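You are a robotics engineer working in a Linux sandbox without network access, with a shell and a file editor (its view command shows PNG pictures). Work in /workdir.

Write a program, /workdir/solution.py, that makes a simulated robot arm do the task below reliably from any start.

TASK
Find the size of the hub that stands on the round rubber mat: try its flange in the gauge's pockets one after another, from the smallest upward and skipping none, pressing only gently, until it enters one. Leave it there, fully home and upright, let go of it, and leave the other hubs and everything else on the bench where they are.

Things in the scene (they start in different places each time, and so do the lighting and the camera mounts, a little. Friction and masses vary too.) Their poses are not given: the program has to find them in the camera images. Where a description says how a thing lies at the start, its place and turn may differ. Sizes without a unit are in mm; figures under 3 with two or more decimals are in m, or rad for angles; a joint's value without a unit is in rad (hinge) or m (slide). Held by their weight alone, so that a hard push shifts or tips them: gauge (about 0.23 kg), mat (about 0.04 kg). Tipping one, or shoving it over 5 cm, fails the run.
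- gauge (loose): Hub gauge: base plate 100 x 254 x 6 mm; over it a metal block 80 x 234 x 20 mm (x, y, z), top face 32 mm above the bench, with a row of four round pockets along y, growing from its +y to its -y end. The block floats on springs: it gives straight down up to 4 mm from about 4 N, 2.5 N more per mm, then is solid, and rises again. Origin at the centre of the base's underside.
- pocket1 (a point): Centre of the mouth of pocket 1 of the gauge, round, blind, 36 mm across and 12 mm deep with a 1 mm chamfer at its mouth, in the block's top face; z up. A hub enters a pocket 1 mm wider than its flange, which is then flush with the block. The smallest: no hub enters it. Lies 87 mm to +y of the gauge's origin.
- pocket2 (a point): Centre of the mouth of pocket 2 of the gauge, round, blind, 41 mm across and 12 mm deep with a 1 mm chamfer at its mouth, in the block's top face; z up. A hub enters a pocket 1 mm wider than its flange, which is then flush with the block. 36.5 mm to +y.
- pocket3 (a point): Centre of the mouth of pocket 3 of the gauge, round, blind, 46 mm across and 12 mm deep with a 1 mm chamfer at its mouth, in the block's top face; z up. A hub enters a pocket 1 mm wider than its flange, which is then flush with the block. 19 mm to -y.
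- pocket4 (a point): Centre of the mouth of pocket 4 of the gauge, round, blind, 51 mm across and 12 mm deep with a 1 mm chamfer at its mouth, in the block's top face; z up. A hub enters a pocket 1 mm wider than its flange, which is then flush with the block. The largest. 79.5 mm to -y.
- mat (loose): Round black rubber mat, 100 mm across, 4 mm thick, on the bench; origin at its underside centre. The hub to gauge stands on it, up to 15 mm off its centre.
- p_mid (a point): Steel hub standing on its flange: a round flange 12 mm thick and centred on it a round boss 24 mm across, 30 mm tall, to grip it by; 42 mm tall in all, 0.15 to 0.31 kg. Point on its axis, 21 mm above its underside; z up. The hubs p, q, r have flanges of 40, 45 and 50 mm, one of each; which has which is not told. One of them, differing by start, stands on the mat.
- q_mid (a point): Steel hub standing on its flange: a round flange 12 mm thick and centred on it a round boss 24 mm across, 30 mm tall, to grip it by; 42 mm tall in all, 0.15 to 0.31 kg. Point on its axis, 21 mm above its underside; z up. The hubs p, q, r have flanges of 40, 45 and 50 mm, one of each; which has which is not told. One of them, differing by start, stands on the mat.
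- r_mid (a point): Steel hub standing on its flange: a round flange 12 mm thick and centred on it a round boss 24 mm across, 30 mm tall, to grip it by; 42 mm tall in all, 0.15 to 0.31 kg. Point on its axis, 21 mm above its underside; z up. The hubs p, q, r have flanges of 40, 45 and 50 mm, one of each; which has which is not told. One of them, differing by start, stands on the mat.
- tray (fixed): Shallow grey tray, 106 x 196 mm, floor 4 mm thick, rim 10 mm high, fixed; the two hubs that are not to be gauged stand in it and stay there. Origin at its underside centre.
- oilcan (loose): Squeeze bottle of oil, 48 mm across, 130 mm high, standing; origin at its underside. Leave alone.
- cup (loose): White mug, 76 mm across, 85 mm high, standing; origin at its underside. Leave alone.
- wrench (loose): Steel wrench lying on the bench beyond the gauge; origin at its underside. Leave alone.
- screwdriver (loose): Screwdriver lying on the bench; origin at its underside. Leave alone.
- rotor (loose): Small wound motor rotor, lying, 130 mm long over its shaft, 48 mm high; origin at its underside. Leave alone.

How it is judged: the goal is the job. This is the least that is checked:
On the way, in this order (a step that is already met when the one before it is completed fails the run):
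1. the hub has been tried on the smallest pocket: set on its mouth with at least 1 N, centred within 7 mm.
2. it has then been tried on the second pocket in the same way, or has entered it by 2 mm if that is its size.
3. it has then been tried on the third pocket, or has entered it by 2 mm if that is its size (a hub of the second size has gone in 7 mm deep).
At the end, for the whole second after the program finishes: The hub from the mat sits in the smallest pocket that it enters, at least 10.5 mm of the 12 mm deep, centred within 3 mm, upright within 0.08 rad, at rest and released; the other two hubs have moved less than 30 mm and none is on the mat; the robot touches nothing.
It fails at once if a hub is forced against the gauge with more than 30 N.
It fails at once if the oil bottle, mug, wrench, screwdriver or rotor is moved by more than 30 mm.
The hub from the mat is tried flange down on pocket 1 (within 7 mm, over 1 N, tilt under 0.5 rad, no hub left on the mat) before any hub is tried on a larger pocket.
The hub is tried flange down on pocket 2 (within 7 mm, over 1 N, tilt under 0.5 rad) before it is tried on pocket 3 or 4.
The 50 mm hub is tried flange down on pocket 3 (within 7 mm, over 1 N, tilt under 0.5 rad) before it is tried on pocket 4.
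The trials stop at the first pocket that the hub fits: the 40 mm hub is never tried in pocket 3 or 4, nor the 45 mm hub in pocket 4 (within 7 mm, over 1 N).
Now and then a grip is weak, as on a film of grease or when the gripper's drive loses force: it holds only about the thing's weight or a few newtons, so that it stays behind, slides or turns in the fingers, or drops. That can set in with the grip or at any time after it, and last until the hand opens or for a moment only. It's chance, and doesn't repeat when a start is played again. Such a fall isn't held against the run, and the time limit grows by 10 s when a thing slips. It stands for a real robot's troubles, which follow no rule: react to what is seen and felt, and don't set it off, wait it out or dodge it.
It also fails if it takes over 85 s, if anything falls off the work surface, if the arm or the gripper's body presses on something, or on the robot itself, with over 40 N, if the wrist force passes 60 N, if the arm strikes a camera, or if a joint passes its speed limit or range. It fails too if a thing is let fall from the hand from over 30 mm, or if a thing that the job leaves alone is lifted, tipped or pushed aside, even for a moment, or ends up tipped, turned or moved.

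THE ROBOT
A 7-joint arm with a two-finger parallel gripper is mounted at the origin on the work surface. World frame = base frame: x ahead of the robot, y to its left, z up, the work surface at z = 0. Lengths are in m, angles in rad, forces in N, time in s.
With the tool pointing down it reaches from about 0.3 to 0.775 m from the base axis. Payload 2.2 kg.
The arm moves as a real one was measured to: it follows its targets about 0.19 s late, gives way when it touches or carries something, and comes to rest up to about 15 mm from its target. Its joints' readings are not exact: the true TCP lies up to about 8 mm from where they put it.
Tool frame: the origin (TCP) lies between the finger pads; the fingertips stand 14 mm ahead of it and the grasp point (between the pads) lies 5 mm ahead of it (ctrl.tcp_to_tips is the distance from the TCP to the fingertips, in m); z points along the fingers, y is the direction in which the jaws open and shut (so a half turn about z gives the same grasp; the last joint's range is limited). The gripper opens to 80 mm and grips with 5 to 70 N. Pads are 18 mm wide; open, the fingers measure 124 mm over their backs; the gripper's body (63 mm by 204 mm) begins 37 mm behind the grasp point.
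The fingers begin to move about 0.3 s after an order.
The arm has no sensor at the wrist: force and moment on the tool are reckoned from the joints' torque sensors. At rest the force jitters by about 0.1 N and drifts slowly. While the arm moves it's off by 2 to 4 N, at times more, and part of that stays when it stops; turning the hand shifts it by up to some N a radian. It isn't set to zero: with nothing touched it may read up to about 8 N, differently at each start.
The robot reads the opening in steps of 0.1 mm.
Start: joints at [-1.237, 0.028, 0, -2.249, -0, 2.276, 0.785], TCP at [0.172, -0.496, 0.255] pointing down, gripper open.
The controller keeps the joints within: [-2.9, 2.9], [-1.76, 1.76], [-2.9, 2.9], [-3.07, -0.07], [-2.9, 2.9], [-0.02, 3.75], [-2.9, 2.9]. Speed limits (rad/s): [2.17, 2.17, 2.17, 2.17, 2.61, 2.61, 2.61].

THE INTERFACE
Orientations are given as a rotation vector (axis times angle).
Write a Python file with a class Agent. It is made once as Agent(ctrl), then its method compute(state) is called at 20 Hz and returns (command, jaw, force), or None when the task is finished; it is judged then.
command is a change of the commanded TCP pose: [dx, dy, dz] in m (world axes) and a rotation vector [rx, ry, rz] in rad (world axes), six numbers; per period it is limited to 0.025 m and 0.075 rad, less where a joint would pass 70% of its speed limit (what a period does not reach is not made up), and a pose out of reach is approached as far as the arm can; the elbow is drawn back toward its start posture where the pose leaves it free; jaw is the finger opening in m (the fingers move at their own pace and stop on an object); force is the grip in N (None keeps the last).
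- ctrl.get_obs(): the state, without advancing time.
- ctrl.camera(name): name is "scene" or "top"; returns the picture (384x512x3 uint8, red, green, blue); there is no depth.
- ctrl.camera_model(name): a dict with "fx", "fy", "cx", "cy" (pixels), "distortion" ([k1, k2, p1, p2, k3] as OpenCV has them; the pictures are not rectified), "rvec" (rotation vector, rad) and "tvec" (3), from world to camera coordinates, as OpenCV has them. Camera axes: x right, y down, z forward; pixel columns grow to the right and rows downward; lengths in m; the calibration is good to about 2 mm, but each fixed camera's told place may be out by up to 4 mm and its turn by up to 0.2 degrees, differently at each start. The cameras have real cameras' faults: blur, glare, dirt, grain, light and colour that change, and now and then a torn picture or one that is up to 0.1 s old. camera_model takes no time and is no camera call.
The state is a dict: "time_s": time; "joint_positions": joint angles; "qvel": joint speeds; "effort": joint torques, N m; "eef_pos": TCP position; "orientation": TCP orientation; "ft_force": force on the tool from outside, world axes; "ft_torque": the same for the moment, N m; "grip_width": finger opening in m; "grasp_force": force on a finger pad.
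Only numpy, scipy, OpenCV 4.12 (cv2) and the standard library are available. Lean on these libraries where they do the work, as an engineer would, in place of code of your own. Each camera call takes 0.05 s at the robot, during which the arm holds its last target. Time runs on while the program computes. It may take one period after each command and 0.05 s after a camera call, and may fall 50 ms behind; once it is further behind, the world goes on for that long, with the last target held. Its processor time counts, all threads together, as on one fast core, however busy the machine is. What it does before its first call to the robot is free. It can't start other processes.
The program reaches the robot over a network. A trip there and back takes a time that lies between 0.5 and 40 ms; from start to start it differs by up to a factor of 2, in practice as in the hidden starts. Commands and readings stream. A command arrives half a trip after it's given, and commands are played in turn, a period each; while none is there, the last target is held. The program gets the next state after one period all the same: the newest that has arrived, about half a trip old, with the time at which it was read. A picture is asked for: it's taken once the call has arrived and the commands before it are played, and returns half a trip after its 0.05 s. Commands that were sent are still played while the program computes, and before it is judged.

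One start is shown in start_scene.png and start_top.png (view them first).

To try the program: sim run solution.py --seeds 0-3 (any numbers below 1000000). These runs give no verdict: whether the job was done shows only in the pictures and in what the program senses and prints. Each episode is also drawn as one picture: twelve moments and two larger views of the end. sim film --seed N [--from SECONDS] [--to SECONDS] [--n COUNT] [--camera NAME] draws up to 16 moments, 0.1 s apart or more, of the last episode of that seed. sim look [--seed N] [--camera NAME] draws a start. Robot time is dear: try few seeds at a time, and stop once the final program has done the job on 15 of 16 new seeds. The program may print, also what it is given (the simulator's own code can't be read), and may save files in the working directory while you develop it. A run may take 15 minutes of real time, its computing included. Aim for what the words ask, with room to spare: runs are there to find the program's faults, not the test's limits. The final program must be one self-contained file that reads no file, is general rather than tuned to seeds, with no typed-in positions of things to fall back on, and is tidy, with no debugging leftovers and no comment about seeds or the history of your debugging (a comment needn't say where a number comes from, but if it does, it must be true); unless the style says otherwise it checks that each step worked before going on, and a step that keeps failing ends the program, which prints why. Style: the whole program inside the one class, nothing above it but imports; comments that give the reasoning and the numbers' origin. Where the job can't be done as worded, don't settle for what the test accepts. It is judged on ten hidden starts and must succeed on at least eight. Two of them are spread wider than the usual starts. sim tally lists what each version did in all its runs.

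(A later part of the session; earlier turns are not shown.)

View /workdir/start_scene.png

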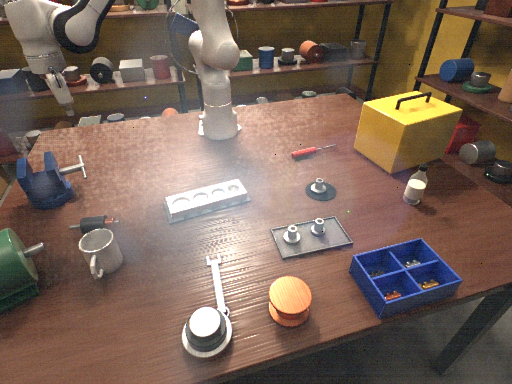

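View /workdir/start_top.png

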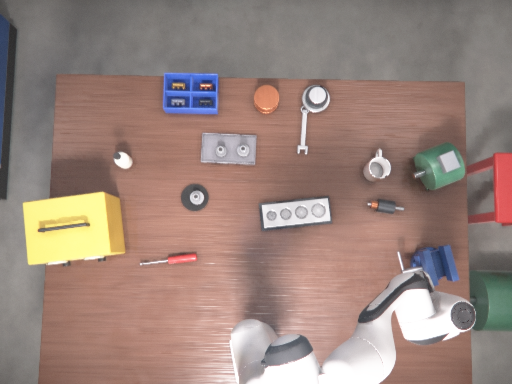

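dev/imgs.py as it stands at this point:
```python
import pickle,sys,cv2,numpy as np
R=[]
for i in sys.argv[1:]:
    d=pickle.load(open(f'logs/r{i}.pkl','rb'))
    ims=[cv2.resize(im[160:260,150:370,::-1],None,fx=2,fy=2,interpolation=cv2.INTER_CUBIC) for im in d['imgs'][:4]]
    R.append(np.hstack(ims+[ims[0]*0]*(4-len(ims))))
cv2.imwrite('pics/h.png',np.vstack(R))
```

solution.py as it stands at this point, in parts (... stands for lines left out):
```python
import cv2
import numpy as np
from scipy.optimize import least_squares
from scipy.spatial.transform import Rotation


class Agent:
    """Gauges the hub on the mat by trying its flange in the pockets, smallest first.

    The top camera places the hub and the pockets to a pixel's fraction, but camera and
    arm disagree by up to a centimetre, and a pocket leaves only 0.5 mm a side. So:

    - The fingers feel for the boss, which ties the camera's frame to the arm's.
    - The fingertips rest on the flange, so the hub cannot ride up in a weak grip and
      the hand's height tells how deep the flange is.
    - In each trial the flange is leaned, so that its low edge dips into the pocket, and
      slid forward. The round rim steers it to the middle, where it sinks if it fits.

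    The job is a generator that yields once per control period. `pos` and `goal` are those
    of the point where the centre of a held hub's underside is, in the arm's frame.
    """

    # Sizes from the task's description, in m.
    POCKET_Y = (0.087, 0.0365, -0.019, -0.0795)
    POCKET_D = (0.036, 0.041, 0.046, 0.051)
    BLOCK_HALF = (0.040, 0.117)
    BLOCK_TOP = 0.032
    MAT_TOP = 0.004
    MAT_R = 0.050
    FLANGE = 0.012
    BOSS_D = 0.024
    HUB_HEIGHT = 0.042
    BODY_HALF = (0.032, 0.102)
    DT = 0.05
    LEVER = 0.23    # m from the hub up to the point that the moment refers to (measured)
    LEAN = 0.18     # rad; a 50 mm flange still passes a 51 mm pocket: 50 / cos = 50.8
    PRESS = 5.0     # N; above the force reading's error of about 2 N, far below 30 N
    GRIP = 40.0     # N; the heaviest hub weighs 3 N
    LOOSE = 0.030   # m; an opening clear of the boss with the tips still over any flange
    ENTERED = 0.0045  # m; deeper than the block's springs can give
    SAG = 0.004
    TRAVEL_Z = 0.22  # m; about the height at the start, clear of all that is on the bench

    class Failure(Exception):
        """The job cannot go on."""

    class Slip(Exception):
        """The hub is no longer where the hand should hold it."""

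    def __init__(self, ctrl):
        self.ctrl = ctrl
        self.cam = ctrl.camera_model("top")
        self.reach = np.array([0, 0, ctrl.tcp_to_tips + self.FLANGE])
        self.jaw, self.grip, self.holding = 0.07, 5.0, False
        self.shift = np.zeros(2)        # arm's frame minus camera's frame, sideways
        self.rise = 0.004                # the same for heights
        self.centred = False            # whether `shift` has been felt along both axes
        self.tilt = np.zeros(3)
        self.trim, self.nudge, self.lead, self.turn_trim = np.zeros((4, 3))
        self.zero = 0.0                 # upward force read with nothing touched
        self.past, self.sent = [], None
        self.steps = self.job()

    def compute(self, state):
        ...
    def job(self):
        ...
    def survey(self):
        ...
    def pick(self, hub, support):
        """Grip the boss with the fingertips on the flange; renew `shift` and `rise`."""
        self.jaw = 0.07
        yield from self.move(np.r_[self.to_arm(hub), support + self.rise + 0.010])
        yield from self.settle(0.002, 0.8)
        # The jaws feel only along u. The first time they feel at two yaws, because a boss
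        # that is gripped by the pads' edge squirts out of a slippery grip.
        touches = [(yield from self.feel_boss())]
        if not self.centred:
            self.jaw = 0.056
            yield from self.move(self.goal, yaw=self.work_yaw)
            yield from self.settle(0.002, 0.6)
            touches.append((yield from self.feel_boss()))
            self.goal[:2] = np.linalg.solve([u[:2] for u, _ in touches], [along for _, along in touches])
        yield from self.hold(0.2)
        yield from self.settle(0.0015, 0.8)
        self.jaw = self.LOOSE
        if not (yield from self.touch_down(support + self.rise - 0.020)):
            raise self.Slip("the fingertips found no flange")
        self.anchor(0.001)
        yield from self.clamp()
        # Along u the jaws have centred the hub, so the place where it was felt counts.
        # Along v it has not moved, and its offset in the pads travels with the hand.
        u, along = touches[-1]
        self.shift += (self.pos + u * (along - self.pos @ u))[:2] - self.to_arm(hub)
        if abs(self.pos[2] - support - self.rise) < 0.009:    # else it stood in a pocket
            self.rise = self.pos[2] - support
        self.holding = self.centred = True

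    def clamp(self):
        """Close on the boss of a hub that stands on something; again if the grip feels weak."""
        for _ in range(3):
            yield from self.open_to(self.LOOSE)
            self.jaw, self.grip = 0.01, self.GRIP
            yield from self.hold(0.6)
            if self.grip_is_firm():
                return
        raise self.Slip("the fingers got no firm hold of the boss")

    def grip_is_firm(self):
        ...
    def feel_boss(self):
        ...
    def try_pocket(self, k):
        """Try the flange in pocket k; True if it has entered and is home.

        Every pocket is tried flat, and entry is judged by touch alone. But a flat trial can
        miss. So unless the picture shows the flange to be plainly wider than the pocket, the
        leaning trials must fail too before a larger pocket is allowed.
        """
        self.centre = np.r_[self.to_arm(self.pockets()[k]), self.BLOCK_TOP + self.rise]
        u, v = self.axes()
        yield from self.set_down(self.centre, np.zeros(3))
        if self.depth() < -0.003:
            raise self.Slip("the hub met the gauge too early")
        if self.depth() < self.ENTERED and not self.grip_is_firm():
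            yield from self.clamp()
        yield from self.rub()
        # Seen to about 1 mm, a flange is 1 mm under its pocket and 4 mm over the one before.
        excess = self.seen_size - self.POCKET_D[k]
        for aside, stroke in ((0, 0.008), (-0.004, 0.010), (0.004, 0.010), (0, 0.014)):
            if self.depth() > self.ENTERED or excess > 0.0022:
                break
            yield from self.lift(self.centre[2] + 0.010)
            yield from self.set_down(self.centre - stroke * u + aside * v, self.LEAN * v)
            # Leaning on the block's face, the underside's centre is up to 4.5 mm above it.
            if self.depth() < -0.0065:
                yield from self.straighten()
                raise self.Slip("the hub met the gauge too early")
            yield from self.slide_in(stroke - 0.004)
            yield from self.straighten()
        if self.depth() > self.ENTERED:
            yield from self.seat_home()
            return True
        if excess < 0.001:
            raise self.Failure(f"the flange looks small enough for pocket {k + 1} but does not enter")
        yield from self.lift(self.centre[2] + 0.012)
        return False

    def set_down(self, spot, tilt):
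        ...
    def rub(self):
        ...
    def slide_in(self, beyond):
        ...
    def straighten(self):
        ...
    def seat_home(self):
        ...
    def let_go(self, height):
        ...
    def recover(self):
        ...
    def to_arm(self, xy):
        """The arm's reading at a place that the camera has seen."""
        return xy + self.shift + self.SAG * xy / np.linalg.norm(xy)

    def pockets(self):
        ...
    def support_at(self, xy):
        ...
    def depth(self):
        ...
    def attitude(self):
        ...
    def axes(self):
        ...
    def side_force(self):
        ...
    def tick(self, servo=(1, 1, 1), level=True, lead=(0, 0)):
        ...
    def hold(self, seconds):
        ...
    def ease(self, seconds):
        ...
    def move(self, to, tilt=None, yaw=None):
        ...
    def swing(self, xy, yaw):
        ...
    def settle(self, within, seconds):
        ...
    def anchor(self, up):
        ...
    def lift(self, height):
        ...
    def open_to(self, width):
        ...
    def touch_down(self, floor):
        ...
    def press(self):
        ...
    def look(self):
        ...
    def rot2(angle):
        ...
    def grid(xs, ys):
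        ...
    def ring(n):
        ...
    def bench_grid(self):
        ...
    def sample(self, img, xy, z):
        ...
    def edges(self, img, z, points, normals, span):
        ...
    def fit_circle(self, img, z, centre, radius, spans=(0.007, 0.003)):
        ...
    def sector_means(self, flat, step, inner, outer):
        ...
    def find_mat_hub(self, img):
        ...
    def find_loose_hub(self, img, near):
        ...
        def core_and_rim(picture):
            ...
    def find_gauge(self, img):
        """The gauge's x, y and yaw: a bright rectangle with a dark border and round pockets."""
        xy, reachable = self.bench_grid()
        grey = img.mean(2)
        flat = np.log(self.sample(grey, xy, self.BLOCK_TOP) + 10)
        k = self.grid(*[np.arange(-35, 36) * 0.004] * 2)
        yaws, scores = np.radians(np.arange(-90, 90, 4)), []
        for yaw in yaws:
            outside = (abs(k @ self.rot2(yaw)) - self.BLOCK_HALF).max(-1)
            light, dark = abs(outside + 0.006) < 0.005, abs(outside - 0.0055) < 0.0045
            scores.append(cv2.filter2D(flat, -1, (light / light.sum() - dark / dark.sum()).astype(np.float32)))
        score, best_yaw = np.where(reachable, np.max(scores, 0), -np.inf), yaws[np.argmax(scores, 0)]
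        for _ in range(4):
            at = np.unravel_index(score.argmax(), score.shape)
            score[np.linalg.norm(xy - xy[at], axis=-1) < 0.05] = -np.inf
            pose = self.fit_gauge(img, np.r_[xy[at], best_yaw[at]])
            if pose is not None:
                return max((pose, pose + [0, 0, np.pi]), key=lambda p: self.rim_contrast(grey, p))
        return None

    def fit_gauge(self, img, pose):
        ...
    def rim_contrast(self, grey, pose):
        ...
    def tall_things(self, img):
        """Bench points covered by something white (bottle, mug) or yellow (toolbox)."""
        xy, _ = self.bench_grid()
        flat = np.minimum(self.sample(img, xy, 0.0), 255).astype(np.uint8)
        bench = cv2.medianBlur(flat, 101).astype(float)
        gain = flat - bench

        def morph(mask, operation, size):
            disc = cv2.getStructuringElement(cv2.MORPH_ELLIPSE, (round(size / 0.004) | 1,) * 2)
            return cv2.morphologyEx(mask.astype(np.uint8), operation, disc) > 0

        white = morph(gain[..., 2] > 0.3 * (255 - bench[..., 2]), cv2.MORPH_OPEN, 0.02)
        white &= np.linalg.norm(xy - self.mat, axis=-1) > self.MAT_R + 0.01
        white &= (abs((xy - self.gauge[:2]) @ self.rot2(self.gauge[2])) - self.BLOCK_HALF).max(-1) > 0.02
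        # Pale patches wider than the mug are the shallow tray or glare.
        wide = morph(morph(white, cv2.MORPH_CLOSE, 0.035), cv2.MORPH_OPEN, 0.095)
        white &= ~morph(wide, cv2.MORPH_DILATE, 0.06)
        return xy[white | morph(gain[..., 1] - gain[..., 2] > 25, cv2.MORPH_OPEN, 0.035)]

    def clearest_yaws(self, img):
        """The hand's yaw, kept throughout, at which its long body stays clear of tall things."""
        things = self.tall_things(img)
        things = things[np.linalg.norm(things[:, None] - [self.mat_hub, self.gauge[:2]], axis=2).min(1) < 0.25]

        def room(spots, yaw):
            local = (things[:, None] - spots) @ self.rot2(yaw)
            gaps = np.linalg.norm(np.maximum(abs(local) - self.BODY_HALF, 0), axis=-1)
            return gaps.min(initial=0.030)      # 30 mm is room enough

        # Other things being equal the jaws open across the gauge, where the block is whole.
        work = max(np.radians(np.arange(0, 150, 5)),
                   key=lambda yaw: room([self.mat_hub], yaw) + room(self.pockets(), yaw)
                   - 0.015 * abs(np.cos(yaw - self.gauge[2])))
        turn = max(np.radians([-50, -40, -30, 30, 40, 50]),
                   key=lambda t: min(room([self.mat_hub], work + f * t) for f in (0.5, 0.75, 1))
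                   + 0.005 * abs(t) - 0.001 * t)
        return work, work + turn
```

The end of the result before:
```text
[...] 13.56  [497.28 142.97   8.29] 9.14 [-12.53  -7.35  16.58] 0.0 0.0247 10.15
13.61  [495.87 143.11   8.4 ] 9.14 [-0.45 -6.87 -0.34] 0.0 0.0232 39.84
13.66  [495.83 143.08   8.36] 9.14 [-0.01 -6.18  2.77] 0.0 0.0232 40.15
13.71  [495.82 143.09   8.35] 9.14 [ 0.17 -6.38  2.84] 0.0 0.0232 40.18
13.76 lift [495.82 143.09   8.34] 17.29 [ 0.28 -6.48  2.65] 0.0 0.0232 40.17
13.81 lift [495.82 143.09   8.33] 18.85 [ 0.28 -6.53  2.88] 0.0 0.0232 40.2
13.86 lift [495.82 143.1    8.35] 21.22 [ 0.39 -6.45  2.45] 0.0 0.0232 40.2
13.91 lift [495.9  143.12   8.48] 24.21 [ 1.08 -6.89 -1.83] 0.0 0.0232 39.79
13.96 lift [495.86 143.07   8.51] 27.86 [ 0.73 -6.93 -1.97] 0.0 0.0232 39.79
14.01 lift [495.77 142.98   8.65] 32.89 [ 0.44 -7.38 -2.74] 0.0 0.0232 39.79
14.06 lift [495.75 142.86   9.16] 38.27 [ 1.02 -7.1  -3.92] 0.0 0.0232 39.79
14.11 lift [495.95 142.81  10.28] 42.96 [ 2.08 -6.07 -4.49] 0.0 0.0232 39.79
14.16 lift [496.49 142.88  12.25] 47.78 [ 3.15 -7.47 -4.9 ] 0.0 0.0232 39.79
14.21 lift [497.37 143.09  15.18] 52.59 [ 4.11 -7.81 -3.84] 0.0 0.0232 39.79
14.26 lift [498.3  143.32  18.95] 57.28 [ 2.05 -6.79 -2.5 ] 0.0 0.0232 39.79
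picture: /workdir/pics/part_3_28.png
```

```bash
cd /workdir; python3 - <<'E'
s=open('solution.py').read()
def R(a,b):
    global s
    assert s.count(a)==1,a
    s=s.replace(a,b)
def between(a,b,new):
    global s
    i=s.index(a);j=s.index(b,i);s=s[:i]+new+s[j:]
between('    The top camera places','    The job is a generator','''    The top camera places the hub and the pockets to about a millimetre, but camera and
    arm disagree by up to a centimetre, and a pocket leaves only 0.5 mm a side. So:

    - The fingers feel for the boss, which ties the camera's frame to the arm's.
    - The fingertips rest on the flange, so the hub cannot ride up in a weak grip and
      the hand's height tells how deep the flange is.
    - Each pocket is tried flat, with a small rub. Where that may have missed, the flange
      is leaned, so that its low edge dips into the pocket, and slid forward: the round
      rim steers it to the middle, where it sinks if it fits.

''')
between('    LEVER =','    class Failure','''    LEVER = 0.23        # m; about the measured ratio of moment to sideways force on the hub
    OUTWARD = 0.004     # m; in trials the arm read about this much further from its base
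    UPWARD = 0.004      # m; and this much higher than things really were
    LEAN = 0.18         # rad; a 50 mm flange still passes a 51 mm pocket: 50 / cos = 50.8
    PRESS = 5.0         # N; above the force reading's error of 2 to 4 N, far below 30 N
    GRIP = 40.0         # N; the heaviest hub weighs 3 N
    LOOSE = 0.030       # m; an opening clear of the boss with the tips still over any flange
    ENTERED = 0.0045    # m; deeper than the block's springs can give
    TRAVEL_Z = 0.22     # m; about the height at the start, above all that is on the bench

''')
R("self.SAG","self.OUTWARD")
R('''        """The arm's reading at a place that the camera has seen."""''','''        """The arm's reading at a place that the camera has seen. The outward part of the
        difference turns with the base, so it is kept apart from `shift`."""''')
R("self.rise = 0.004 ","self.rise = self.UPWARD")
R('''        if abs(self.pos[2] - support - self.rise) < 0.009:    # else it stood in a pocket
''','''        if not self.centred:    # the mat is firm; later the hub may stand on springs
''')
R("support + self.rise + 0.010","support + self.rise + 0.012")
R('''            self.jaw, self.grip = 0.01, self.GRIP
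            yield from self.hold(0.6)
''','''            self.grip = self.GRIP
            for self.jaw in np.linspace(self.LOOSE, 0.022, 7):   # no jolt if it is off centre
                yield from self.hold(self.DT)
            self.jaw = 0.01
            yield from self.hold(0.55)
''')
R('''        # Seen to about 1 mm, a flange is 1 mm under its pocket and 4 mm over the one before.
        excess = self.seen_size - self.POCKET_D[k]
''','''        # A flange is 1 mm under its own pocket and 4 mm over the one before; in trials the
        # picture showed it from 1 mm too small to 2 mm too large. None is over 50 mm.
        excess = min(self.seen_size, 0.050) - self.POCKET_D[k]
''')
R('''        bench = cv2.medianBlur(flat, 101).astype(float)
        gain = flat - bench
''','''        blue, yellow = flat[..., 2].copy(), flat[..., 1].astype(float) - flat[..., 2]
        bench = cv2.medianBlur(blue, 101).astype(float)
''')
R("gain[..., 2] > 0.3 * (255 - bench[..., 2])","blue - bench > 0.3 * (255 - bench)")
R("gain[..., 1] - gain[..., 2] > 25","yellow - np.median(yellow) > 18")
R('''                return max((pose, pose + [0, 0, np.pi]), key=lambda p: self.rim_contrast(grey, p))
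''','''                # Only if glare hides the pockets does the half grey level decide the end.
                turned = pose + [0, 0, np.pi]
                return turned if self.rim_contrast(grey, turned) > self.rim_contrast(grey, pose) + 0.5 else pose
''')
R('''        """The hand's yaw, kept throughout, at which its long body stays clear of tall things."""''','''        """Yaws at which the hand's long body clears the tall things: one for the whole job
        and one 30 to 50 degrees from it for feeling the boss. All suit the last joint's range."""''')
R("Only if glare hides the pockets does the half grey level decide the end.","If glare hides the pockets, take the small end to lie toward +y, as described.")
R('''        # The jaws feel only along u.''','''        # The jaws feel only along u.''')
open('solution.py','w').write(s)
E
mkdir -p looks; for s in $(seq 100 159); do p=$(sim look --seed $s --camera top | awk '{print $2}'); mv $p looks/$s.png; done
cat > dev/a7.py <<'E'
import pickle,glob,sys,numpy as np,cv2,os
sys.path.insert(0,'.');from solution import Agent
m=pickle.load(open('data/g00.pkl','rb'))['m']['top']
class C:
    tcp_to_tips=.0136
    def __init__(s,im):s.im=im
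    def camera_model(s,n):return m
    def camera(s,n):return s.im
O=[];S=[]
for f in sorted(glob.glob('looks/*.png')):
    a=Agent(C(cv2.imread(f)[...,::-1].copy()))
    try:a.survey()
    except a.Failure as e: print(f,e);continue
    S.append(round(a.seen_size*1e3,1));img=a.first_picture
    if abs(a.gauge[2])>.5:print(f,a.gauge)
    o=np.clip(a.sample(img,a.grid(np.arange(.82,.22,-.004),np.arange(.68,-.5,-.004)),0.0),0,255).astype(np.uint8)[...,::-1].copy()
    for p in a.tall_things(img)[::3]: cv2.circle(o,(int((.68-p[1])/.004),int((.82-p[0])/.004)),0,(255,0,0))
    for c,y,col in ((a.mat_hub,a.side_yaw,(0,255,255)),(a.mat_hub,a.work_yaw,(0,255,0)),(a.pockets()[0],a.work_yaw,(0,0,255)),(a.pockets()[3],a.work_yaw,(0,255,0))):
        P=c+(np.array([[1,1],[1,-1],[-1,-1],[-1,1]])*a.BODY_HALF)@a.rot2(y).T
        cv2.polylines(o,[np.c_[(.68-P[:,1])/.004,(.82-P[:,0])/.004].astype(np.int32)],True,col)
    O.append(o)
print(np.sort(S));O+=[O[0]*0]*(-len(O)%6)
cv2.imwrite('pics/h.png',np.vstack([np.hstack(O[i:i+6]) for i in range(0,len(O),6)]))
E
python3 dev/a7.py
```

View /workdir/pics/h.png

```text
looks/115.png no hub is to be seen on a mat
looks/120.png no hub is to be seen on a mat
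looks/134.png no hub is to be seen on a mat
[38.3 38.3 38.5 38.7 39.1 39.1 39.2 39.2 39.3 39.3 39.3 39.3 39.4 39.4
 39.4 39.5 39.5 39.5 39.6 39.6 39.7 39.8 39.9 40.1 40.1 40.3 43.8 44.2
 44.3 44.6 44.6 44.8 44.8 44.9 45.1 45.1 45.2 45.2 45.5 48.9 49.1 49.3
 49.4 49.5 49.5 49.6 49.7 49.8 49.8 50.  50.  50.1 50.2 50.3 50.4 50.6
 52. ]
```

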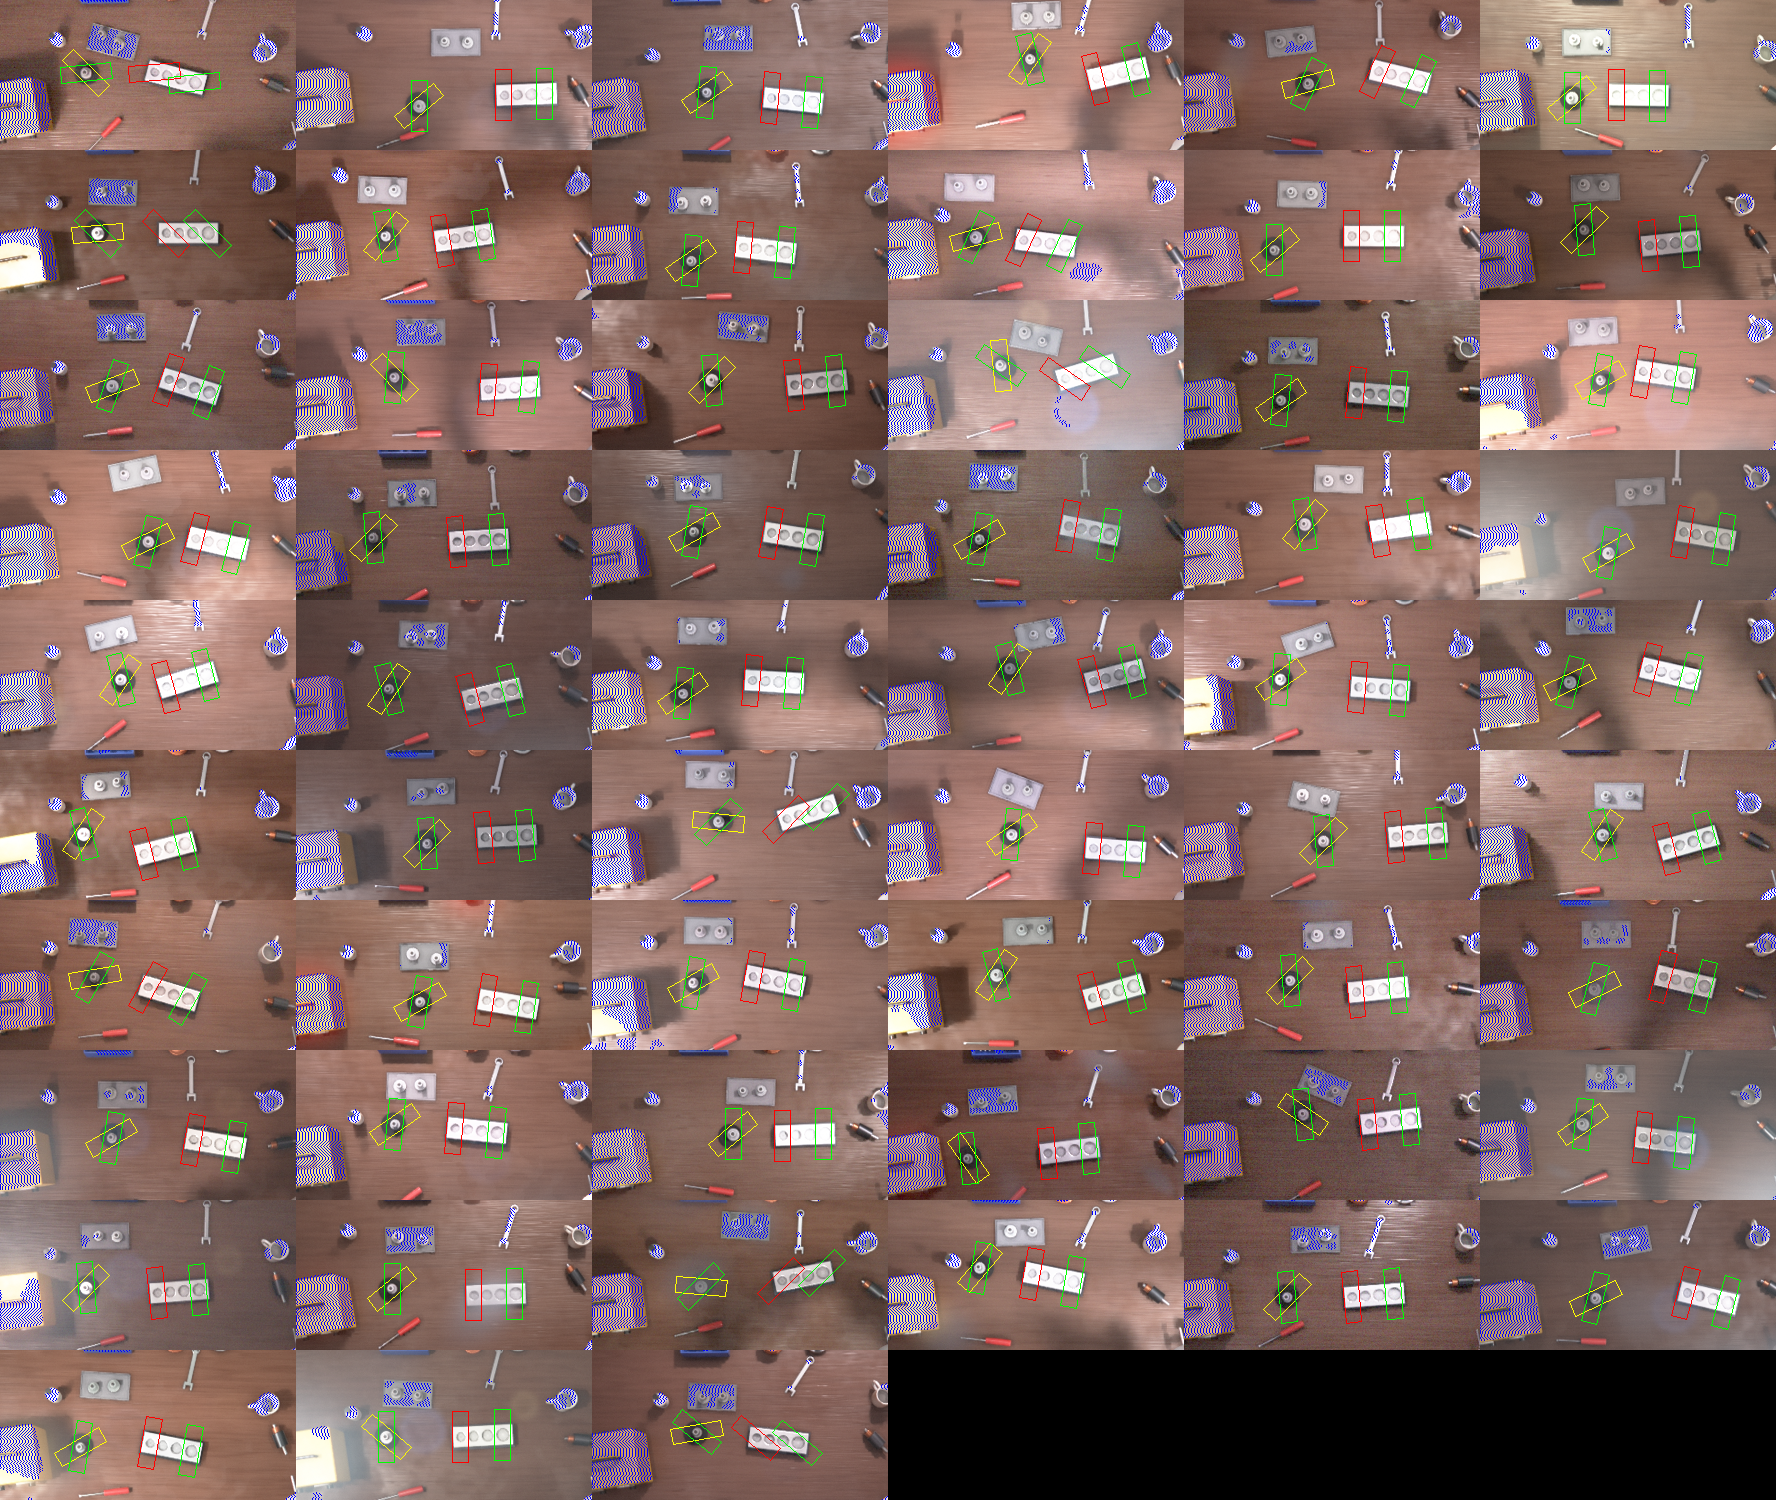

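```bash
cd /workdir; cat > dev/a8.py <<'E'
import pickle,glob,sys,numpy as np,cv2,os
sys.path.insert(0,'.');from solution import Agent
m=pickle.load(open('data/g00.pkl','rb'))['m']['top']
class C:
    tcp_to_tips=.0136
    def camera_model(s,n):return m
O=[]
for k in (115,120,134):
    im=cv2.imread(f'looks/{k}.png');a=Agent(C());f=a.fit_circle
    def g(*x,**kw):
        r=f(*x,**kw);print(k,np.round(r[0],3),round(r[1]*1e3,1),round(r[2]*1e3,2));return r
    a.fit_circle=g;a.find_mat_hub(im[...,::-1].astype(np.float32));O.append(cv2.resize(im[130:280,120:270],None,fx=4,fy=4,interpolation=cv2.INTER_CUBIC))
cv2.imwrite('pics/h.png',np.hstack(O))
E
python3 dev/a8.py
```

View /workdir/pics/h.png

```text
115 [0.499 0.133] 50.3 2.29
115 [0.495 0.128] 22.3 0.6
115 [0.253 0.539] 50.1 2.92
115 [0.25  0.532] 21.2 2.66
115 [ 0.499 -0.491] 48.0 2.88
115 [ 0.503 -0.489] 20.9 2.82
115 [0.118 0.665] 48.2 3.15
115 [0.111 0.661] 23.4 2.74
120 [0.489 0.234] 48.9 2.14
120 [0.486 0.235] 25.1 0.93
120 [ 0.478 -0.387] 47.3 3.52
120 [ 0.487 -0.389] 19.4 2.36
120 [0.317 0.242] 50.0 3.12
120 [0.32  0.241] 21.2 2.5
120 [0.598 0.489] 48.6 2.38
120 [0.588 0.482] 24.3 1.94
134 [0.553 0.187] 49.2 2.29
134 [0.551 0.178] 22.3 0.57
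134 [ 0.115 -0.456] 50.0 2.54
134 [ 0.111 -0.443] 18.8 3.85
134 [ 0.617 -0.386] 51.0 3.06
134 [ 0.622 -0.402] 19.1 2.96
134 [ 0.303 -0.611] 49.7 3.4
134 [ 0.305 -0.6  ] 20.0 2.31
```

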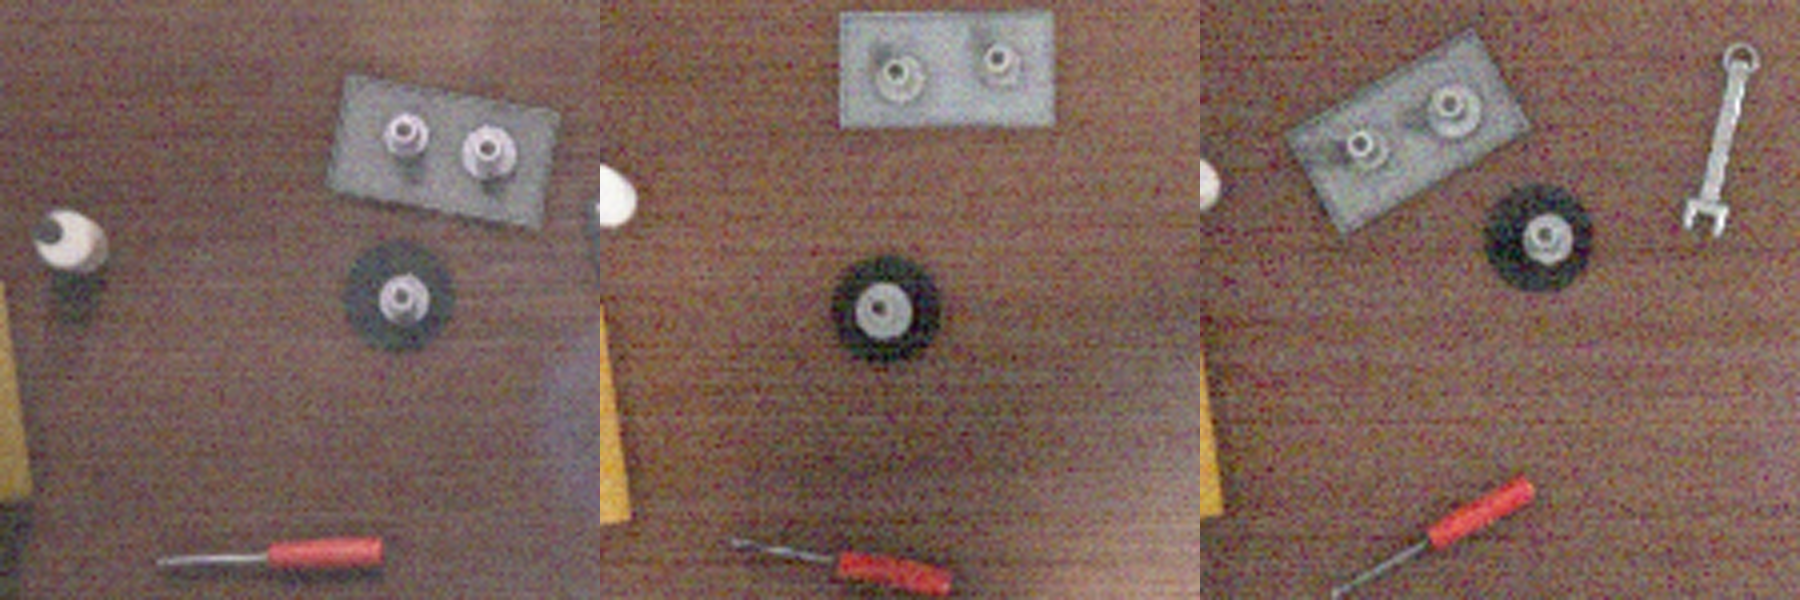

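```bash
cd /workdir; python3 - <<'E'
s=open('solution.py').read()
def R(a,b):
    global s
    assert s.count(a)==1,a
    s=s.replace(a,b)
R('''            if abs(mat_r - self.MAT_R) < 0.003 and 0.018 < hub_r < 0.029 \\
                    and max(mat_misfit, hub_misfit) < 0.002:
''','''            if (abs(mat_r - self.MAT_R) < 0.003 and mat_misfit < 0.003
                    and 0.018 < hub_r < 0.029 and hub_misfit < 0.0016):
''')
R("picture showed it from 1 mm too small to 2 mm too large.","picture showed its size to within 2 mm.")
open('solution.py','w').write(s)
E
python3 dev/a7.py; sed -n 1,420p solution.py
```

```text
[38.3 38.3 38.5 38.7 39.1 39.1 39.2 39.2 39.3 39.3 39.3 39.3 39.4 39.4
 39.4 39.5 39.5 39.5 39.6 39.6 39.7 39.8 39.9 40.1 40.1 40.3 43.8 44.2
 44.3 44.6 44.6 44.6 44.6 44.8 44.8 44.9 45.1 45.1 45.2 45.2 45.5 48.9
 49.1 49.3 49.4 49.5 49.5 49.6 49.7 49.8 49.8 50.  50.  50.1 50.2 50.2
 50.3 50.4 50.6 52. ]
import cv2
import numpy as np
from scipy.optimize import least_squares
from scipy.spatial.transform import Rotation


class Agent:
    """Gauges the hub on the mat by trying its flange in the pockets, smallest first.

    The top camera places the hub and the pockets to about a millimetre, but camera and
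    arm disagree by up to a centimetre, and a pocket leaves only 0.5 mm a side. So:

    - The fingers feel for the boss, which ties the camera's frame to the arm's.
    - The fingertips rest on the flange, so the hub cannot ride up in a weak grip and
      the hand's height tells how deep the flange is.
    - Each pocket is tried flat, with a small rub. Where that may have missed, the flange
      is leaned, so that its low edge dips into the pocket, and slid forward: the round
      rim steers it to the middle, where it sinks if it fits.

    The job is a generator that yields once per control period. `pos` and `goal` are those
    of the point where the centre of a held hub's underside is, in the arm's frame.
    """

    # Sizes from the task's description, in m.
    POCKET_Y = (0.087, 0.0365, -0.019, -0.0795)
    POCKET_D = (0.036, 0.041, 0.046, 0.051)
    BLOCK_HALF = (0.040, 0.117)
    BLOCK_TOP = 0.032
    MAT_TOP = 0.004
    MAT_R = 0.050
    FLANGE = 0.012
    BOSS_D = 0.024
    HUB_HEIGHT = 0.042
    BODY_HALF = (0.032, 0.102)
    DT = 0.05

    LEVER = 0.23        # m; about the measured ratio of moment to sideways force on the hub
    OUTWARD = 0.004     # m; in trials the arm read about this much further from its base
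    UPWARD = 0.004      # m; and this much higher than things really were
    LEAN = 0.18         # rad; a 50 mm flange still passes a 51 mm pocket: 50 / cos = 50.8
    PRESS = 5.0         # N; above the force reading's error of 2 to 4 N, far below 30 N
    GRIP = 40.0         # N; the heaviest hub weighs 3 N
    LOOSE = 0.030       # m; an opening clear of the boss with the tips still over any flange
    ENTERED = 0.0045    # m; deeper than the block's springs can give
    TRAVEL_Z = 0.22     # m; about the height at the start, above all that is on the bench

    class Failure(Exception):
        """The job cannot go on."""

    class Slip(Exception):
        """The hub is no longer where the hand should hold it."""

    def __init__(self, ctrl):
        self.ctrl = ctrl
        self.cam = ctrl.camera_model("top")
        self.reach = np.array([0, 0, ctrl.tcp_to_tips + self.FLANGE])
        self.jaw, self.grip, self.holding = 0.07, 5.0, False
        self.shift = np.zeros(2)        # arm's frame minus camera's frame, sideways
        self.rise = self.UPWARD               # the same for heights
        self.centred = False            # whether `shift` has been felt along both axes
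        self.tilt = np.zeros(3)
        self.trim, self.nudge, self.lead, self.turn_trim = np.zeros((4, 3))
        self.zero = 0.0                 # upward force read with nothing touched
        self.past, self.sent = [], None
        self.steps = self.job()

    def compute(self, state):
        self.state = state
        self.rot = Rotation.from_rotvec(state["orientation"])
        self.pos = state["eef_pos"] + self.rot.apply(self.reach)
        if self.sent is None:
            self.sent = (np.array(state["eef_pos"]), self.rot)
            self.goal = self.pos.copy()
            x = self.rot.apply([1, 0, 0])
            self.yaw = np.arctan2(x[1], x[0])
        try:
            next(self.steps)
        except StopIteration:
            return None
        except self.Failure as why:
            print("Stopped:", why)
            return None
        tcp = self.goal + self.trim + self.nudge + self.lead - self.attitude().apply(self.reach)
        rot = Rotation.from_rotvec(self.turn_trim) * self.attitude()
        move, turn = tcp - self.sent[0], (rot * self.sent[1].inv()).as_rotvec()
        # Stay inside the limits per period, so that `sent` is what the arm really got.
        move *= min(1, 0.024 / max(np.linalg.norm(move), 1e-9))
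        turn *= min(1, 0.072 / max(np.linalg.norm(turn), 1e-9))
        self.sent = (self.sent[0] + move, Rotation.from_rotvec(turn) * self.sent[1])
        return np.r_[move, turn], self.jaw, self.grip

    # ------------------------------------------------------------------ the job

    def job(self):
        self.survey()
        yield
        yield from self.swing(self.to_arm(self.mat_hub), self.side_yaw)
        hub, support, k = self.mat_hub, self.MAT_TOP, 0
        for _ in range(5):
            try:
                yield from self.pick(hub, support)
                # The pads cover less than 30 mm of the boss: from this height a hub that
                # has slid down in them still clears the block.
                on_block = support == self.BLOCK_TOP
                yield from self.lift(self.BLOCK_TOP + self.rise + (0.012 if on_block else 0.030))
                while not (yield from self.try_pocket(k)):
                    k += 1
                    if k == len(self.POCKET_D):
                        raise self.Failure("the hub entered none of the pockets")
                yield from self.let_go(self.pos[2] + 0.06)
                print(f"The hub is home in pocket {k + 1}: "
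                      f"its flange is {1000 * self.POCKET_D[k] - 1:.0f} mm.")
                return
            except self.Slip as why:
                print(f"At {self.state['time_s']:.1f} s {why}; taking it anew.")
                hub, support = yield from self.recover()
        raise self.Failure("the hub could not be kept in the hand in five attempts")

    def survey(self):
        for _ in range(3):
            img = self.look()
            found, self.gauge = self.find_mat_hub(img), self.find_gauge(img)
            if found is not None and self.gauge is not None:
                self.mat, self.mat_hub, self.seen_size = found
                self.work_yaw, self.side_yaw = self.clearest_yaws(img)
                self.first_picture = img
                return
        raise self.Failure("the gauge is not to be seen" if found else "no hub is to be seen on a mat")

    def pick(self, hub, support):
        """Grip the boss with the fingertips on the flange; renew `shift` and `rise`."""
        self.jaw = 0.07
        yield from self.move(np.r_[self.to_arm(hub), support + self.rise + 0.012])
        yield from self.settle(0.002, 0.8)
        # The jaws feel only along u. The first time they feel at two yaws, because a boss
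        # that is gripped by the pads' edge squirts out of a slippery grip.
        touches = [(yield from self.feel_boss())]
        if not self.centred:
            self.jaw = 0.056
            yield from self.move(self.goal, yaw=self.work_yaw)
            yield from self.settle(0.002, 0.6)
            touches.append((yield from self.feel_boss()))
            self.goal[:2] = np.linalg.solve([u[:2] for u, _ in touches], [along for _, along in touches])
        yield from self.hold(0.2)
        yield from self.settle(0.0015, 0.8)
        self.jaw = self.LOOSE
        if not (yield from self.touch_down(support + self.rise - 0.020)):
            raise self.Slip("the fingertips found no flange")
        self.anchor(0.001)
        yield from self.clamp()
        # Along u the jaws have centred the hub, so the place where it was felt counts.
        # Along v it has not moved, and its offset in the pads travels with the hand.
        u, along = touches[-1]
        self.shift += (self.pos + u * (along - self.pos @ u))[:2] - self.to_arm(hub)
        if not self.centred:    # the mat is firm; later the hub may stand on springs
            self.rise = self.pos[2] - support
        self.holding = self.centred = True

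    def clamp(self):
        """Close on the boss of a hub that stands on something; again if the grip feels weak."""
        for _ in range(3):
            yield from self.open_to(self.LOOSE)
            self.grip = self.GRIP
            for self.jaw in np.linspace(self.LOOSE, 0.022, 7):   # no jolt if it is off centre
                yield from self.hold(self.DT)
            self.jaw = 0.01
            yield from self.hold(0.55)
            if self.grip_is_firm():
                return
        raise self.Slip("the fingers got no firm hold of the boss")

    def grip_is_firm(self):
        return (self.state["grasp_force"] > 0.7 * self.GRIP
                and abs(self.state["grip_width"] - self.BOSS_D) < 0.003)

    def feel_boss(self):
        """Close until a finger touches; return u and the boss's place along it, and aim there."""
        u, _ = self.axes()
        self.grip, self.jaw = 5.0, min(self.jaw, 0.056)
        free = [(self.side_force(), self.pos @ u, self.state["grip_width"])] * 3
        while True:
            yield from self.hold(self.DT)
            if self.state["grasp_force"] > 0.08:
                break
            free.append((self.side_force(), self.pos @ u, self.state["grip_width"]))
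            if self.state["grip_width"] < self.BOSS_D - 0.006 or len(free) > 80:
                raise self.Slip("the fingers found no boss")
            # 0.8 mm a period, where a touch is likely, places the boss to 0.2 mm.
            self.jaw = max(0.01, self.jaw - (0.0016 if self.jaw > 0.044 else 0.0008))
        forces, places, widths = np.array(free[-3:]).T
        width = (widths[-1] + self.state["grip_width"]) / 2
        self.jaw = width + 0.012
        # The boss pushes the hand toward its own side, with under 1 N. If the joints stick,
        # the force shows that clearly; if they give, it is noisy but the hand's path bends.
        # Each sign is weighed by about its scatter, 0.25 N and 0.03 mm a period.
        side = 0.0
        for n in range(1, 5):
            side += (self.side_force() - forces.mean()) / 0.25
            side += ((self.pos @ u - places[-1]) / n - (places[-1] - places[-2])) / 0.00003
            if abs(side) > 5:
                break
            yield from self.hold(self.DT)
        along = places[-1] + np.sign(side) * max(0, width - self.BOSS_D) / 2
        self.goal, self.past = self.goal + u * (along - self.goal @ u), []
        return u, along

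    def try_pocket(self, k):
        """Try the flange in pocket k; True if it has entered and is home.

        Every pocket is tried flat, and entry is judged by touch alone. But a flat trial can
        miss. So unless the picture shows the flange to be plainly wider than the pocket, the
        leaning trials must fail too before a larger pocket is allowed.
        """
        self.centre = np.r_[self.to_arm(self.pockets()[k]), self.BLOCK_TOP + self.rise]
        u, v = self.axes()
        yield from self.set_down(self.centre, np.zeros(3))
        if self.depth() < -0.003:
            raise self.Slip("the hub met the gauge too early")
        if self.depth() < self.ENTERED and not self.grip_is_firm():
            yield from self.clamp()
        yield from self.rub()
        # A flange is 1 mm under its own pocket and 4 mm over the one before; in trials the
        # picture showed its size to within 2 mm. None is over 50 mm.
        excess = min(self.seen_size, 0.050) - self.POCKET_D[k]
        for aside, stroke in ((0, 0.008), (-0.004, 0.010), (0.004, 0.010), (0, 0.014)):
            if self.depth() > self.ENTERED or excess > 0.0022:
                break
            yield from self.lift(self.centre[2] + 0.010)
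            yield from self.set_down(self.centre - stroke * u + aside * v, self.LEAN * v)
            # Leaning on the block's face, the underside's centre is up to 4.5 mm above it.
            if self.depth() < -0.0065:
                yield from self.straighten()
                raise self.Slip("the hub met the gauge too early")
            yield from self.slide_in(stroke - 0.004)
            yield from self.straighten()
        if self.depth() > self.ENTERED:
            yield from self.seat_home()
            return True
        if excess < 0.001:
            raise self.Failure(f"the flange looks small enough for pocket {k + 1} but does not enter")
        yield from self.lift(self.centre[2] + 0.012)
        return False

    def set_down(self, spot, tilt):
        yield from self.move(np.r_[spot[:2], max(self.goal[2], spot[2] + 0.012)], tilt=tilt)
        if self.goal[2] > spot[2] + 0.016:
            yield from self.move(spot + [0, 0, 0.012])
        yield from self.touch_down(spot[2] - 0.007)

    def rub(self):
        """Press the flange flat on the mouth and work it round a circle of 2 mm radius."""
        for i in range(-6, 36):
            if self.depth() > self.ENTERED:
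                return
            self.press()
            turn, size = self.rot2(i / 4), np.clip(i / 6, 0, 1)
            self.goal[:2] = self.centre[:2] + size * turn @ [0.002, 0]
            # Friction holds the hand back by about 4 mm: lead it along the circle by that.
            yield from self.tick((1, 1, 0), lead=size * turn @ [0, 0.004])

    def slide_in(self, beyond):
        """Slide the leaning flange along u, at 7 mm/s, until it sinks or is `beyond` the
        centre. The arm is soft enough for the rim to steer it sideways."""
        u, _ = self.axes()
        for _ in range(90):
            self.press()
            self.goal += 0.00035 * u
            yield from self.tick((0, 0, 0))
            if self.depth() > self.ENTERED or (self.pos - self.centre) @ u > beyond:
                return

    def straighten(self):
        """Bring the hub upright where it is."""
        u, _ = self.axes()
        lean = self.tilt
        # The joints' friction turns round here, which would drive the hub forward and down
        # and shove the gauge: aim short by what was measured to leave it unloaded.
        self.goal[:2] = (self.pos - 0.0045 * u)[:2]
        self.trim[:2], self.nudge[:2] = 0, 0
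        self.goal[2] += 0.003
        for i in range(32):
            self.tilt = lean * max(0, 1 - i / 22)
            self.press()
            yield from self.tick((0, 0, 0))

    def seat_home(self):
        """Push the hub to the pocket's floor. The tips cannot be lower than the flange's top,
        so their depth proves the hub's. If it stalls, wiggle it, then loosen the grip too."""
        self.goal[:2] = self.pos[:2]
        self.trim[:2], self.nudge[:2] = 0, 0
        depths = []
        for i in range(80):
            if i == 40:
                self.holding, self.jaw = False, self.LOOSE
            push = self.press()
            deep = self.depth() > 0.0102    # 12 mm, less the error of `rise`
            yield from self.tick((0, 0, 0), lead=self.rot2(i / 2) @ [0.004 * (i > 20 and not deep), 0])
            depths.append(self.depth())
            if deep and push > 3.5 and i > 5 and depths[-1] - depths[-5] < 0.0004:
                return
        raise self.Slip("the hub did not go fully home")

    def let_go(self, height):
        """Ease off before opening: a fingertip that presses on the block would drag it."""
        self.holding = False
        self.anchor(0.007)
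        yield from self.open_to(max(self.LOOSE + 0.004, self.state["grip_width"]))
        self.jaw = 0.05
        yield from self.lift(height)

    def recover(self):
        """Let go, step out of the camera's view and find the hub and the gauge again."""
        last = 2 * self.pos[:2] - self.to_arm(self.pos[:2])
        yield from self.let_go(self.TRAVEL_Z)
        yield from self.swing(self.rot2(-0.7) @ self.goal[:2], self.yaw - 0.7)
        yield from self.hold(0.2)
        img = self.look()
        gauge = self.fit_gauge(img, self.gauge)
        if gauge is not None:
            self.gauge = gauge
        hub = self.find_loose_hub(img, last)
        yield
        if hub is None:
            # Glare can hide it: feel for it, if the hand last had it where it was set down.
            if np.linalg.norm([self.mat_hub, *self.pockets()] - last, axis=1).min() > 0.012:
                raise self.Failure("the hub has fallen and is not to be seen standing upright")
            hub = last
        yield from self.swing(self.to_arm(hub), self.work_yaw if self.centred else self.side_yaw)
        return hub, self.support_at(hub)

    def to_arm(self, xy):
        """The arm's reading at a place that the camera has seen. The outward part of the
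        difference turns with the base, so it is kept apart from `shift`."""
        return xy + self.shift + self.OUTWARD * xy / np.linalg.norm(xy)

    def pockets(self):
        return self.gauge[:2] + np.outer(self.POCKET_Y, self.rot2(self.gauge[2])[:, 1])

    def support_at(self, xy):
        """Height of what a hub at xy stands on."""
        if (abs((xy - self.gauge[:2]) @ self.rot2(self.gauge[2])) < self.BLOCK_HALF).all():
            return self.BLOCK_TOP
        return self.MAT_TOP if np.linalg.norm(xy - self.mat) < self.MAT_R else 0.0

    def depth(self):
        return self.BLOCK_TOP + self.rise - self.pos[2]

    # ------------------------------------------------------------------ motion

    def attitude(self):
        return Rotation.from_rotvec(self.tilt) * Rotation.from_euler("xz", [np.pi, self.yaw])

    def axes(self):
        """Level unit vectors: u along which the jaws open, v across the pads' width."""
        c, s = np.cos(self.yaw), np.sin(self.yaw)
        return np.array([s, -c, 0]), np.array([c, s, 0])

    def side_force(self):
        """Force along u on the upright hand. The moment shows it more sharply than the force
        reading does, and their errors differ, so the two are blended."""
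        moment = self.state["ft_torque"]
        by_moment = np.array([-moment[1], moment[0], 0]) / self.LEVER
        return (0.7 * by_moment + 0.3 * self.state["ft_force"]) @ self.axes()[0]

    def tick(self, servo=(1, 1, 1), level=True, lead=(0, 0)):
        """One period. Joint friction leaves the arm some millimetres off its target, so a
        PI loop corrects the chosen axes, against the goal of 0.2 s ago as the arm lags."""
        self.past = self.past[-4:] + [(self.goal.copy(), self.attitude())]
        goal, attitude = self.past[0]
        servo = np.array(servo, bool)
        error = np.clip(goal - self.pos, -0.003, 0.003)
        if np.linalg.norm(self.goal - goal) < 0.012:    # in fast moves the error is mere lag
            self.trim = np.clip(self.trim + 0.15 * error * servo, -0.02, 0.02)
        self.nudge = np.where(servo, 0.7 * error, self.nudge)
        self.lead = np.r_[lead, 0]
        if level:
            off = np.clip((attitude * self.rot.inv()).as_rotvec(), -0.015, 0.015)
            self.turn_trim = np.clip(self.turn_trim + 0.1 * off, -0.04, 0.04)
        yield
        if self.holding and self.state["grip_width"] < self.BOSS_D - 0.004:
            raise self.Slip("the hub left the fingers")

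    def hold(self, seconds):
        for _ in range(round(seconds / self.DT)):
            yield from self.tick((0, 0, 0), False)

    def ease(self, seconds):
        n = int(np.ceil(seconds / self.DT))
        s = np.arange(1, n + 1) / n
        return s * s * (3 - 2 * s)

    def move(self, to, tilt=None, yaw=None):
        start = np.r_[self.goal, self.tilt, self.yaw]
        change = np.r_[to, self.tilt if tilt is None else tilt, self.yaw if yaw is None else yaw] - start
        for s in self.ease(max(0.3 + 2.3 * np.sqrt(np.linalg.norm(change[:3])),
                               5 * np.linalg.norm(change[3:6]), 1.2 * abs(change[6]))):
            self.goal, self.tilt, (self.yaw,) = np.split(start + s * change, [3, 6])
            yield from self.tick()

    def swing(self, xy, yaw):
        """Travel on an arc about the base. Peak speeds stay under 1.4 rad/s."""
        a = np.array([np.hypot(*self.goal[:2]), np.arctan2(self.goal[1], self.goal[0]), self.yaw])
        b = np.array([np.hypot(*xy), np.arctan2(xy[1], xy[0]), yaw])
        for s in self.ease(max(1.4, 1.5 * abs(b - a)[1], 1.1 * abs(b - a)[2])):
            radius, bearing, self.yaw = a + s * (b - a)
            self.goal[:2] = radius * np.cos(bearing), radius * np.sin(bearing)
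            yield from self.tick()

    def settle(self, within, seconds):
        for _ in range(round(seconds / self.DT)):
            before = self.pos
            yield from self.tick()
            if np.linalg.norm(self.goal - self.pos) < within and np.linalg.norm(self.pos - before) < 0.0002:
                return

    def anchor(self, up):
        """Drop all strain: aim at where the hand is, and `up` higher to ease a press."""
        self.goal, self.past = self.pos.copy(), []
        self.trim, self.nudge = np.array([0, 0, up]), np.zeros(3)
```

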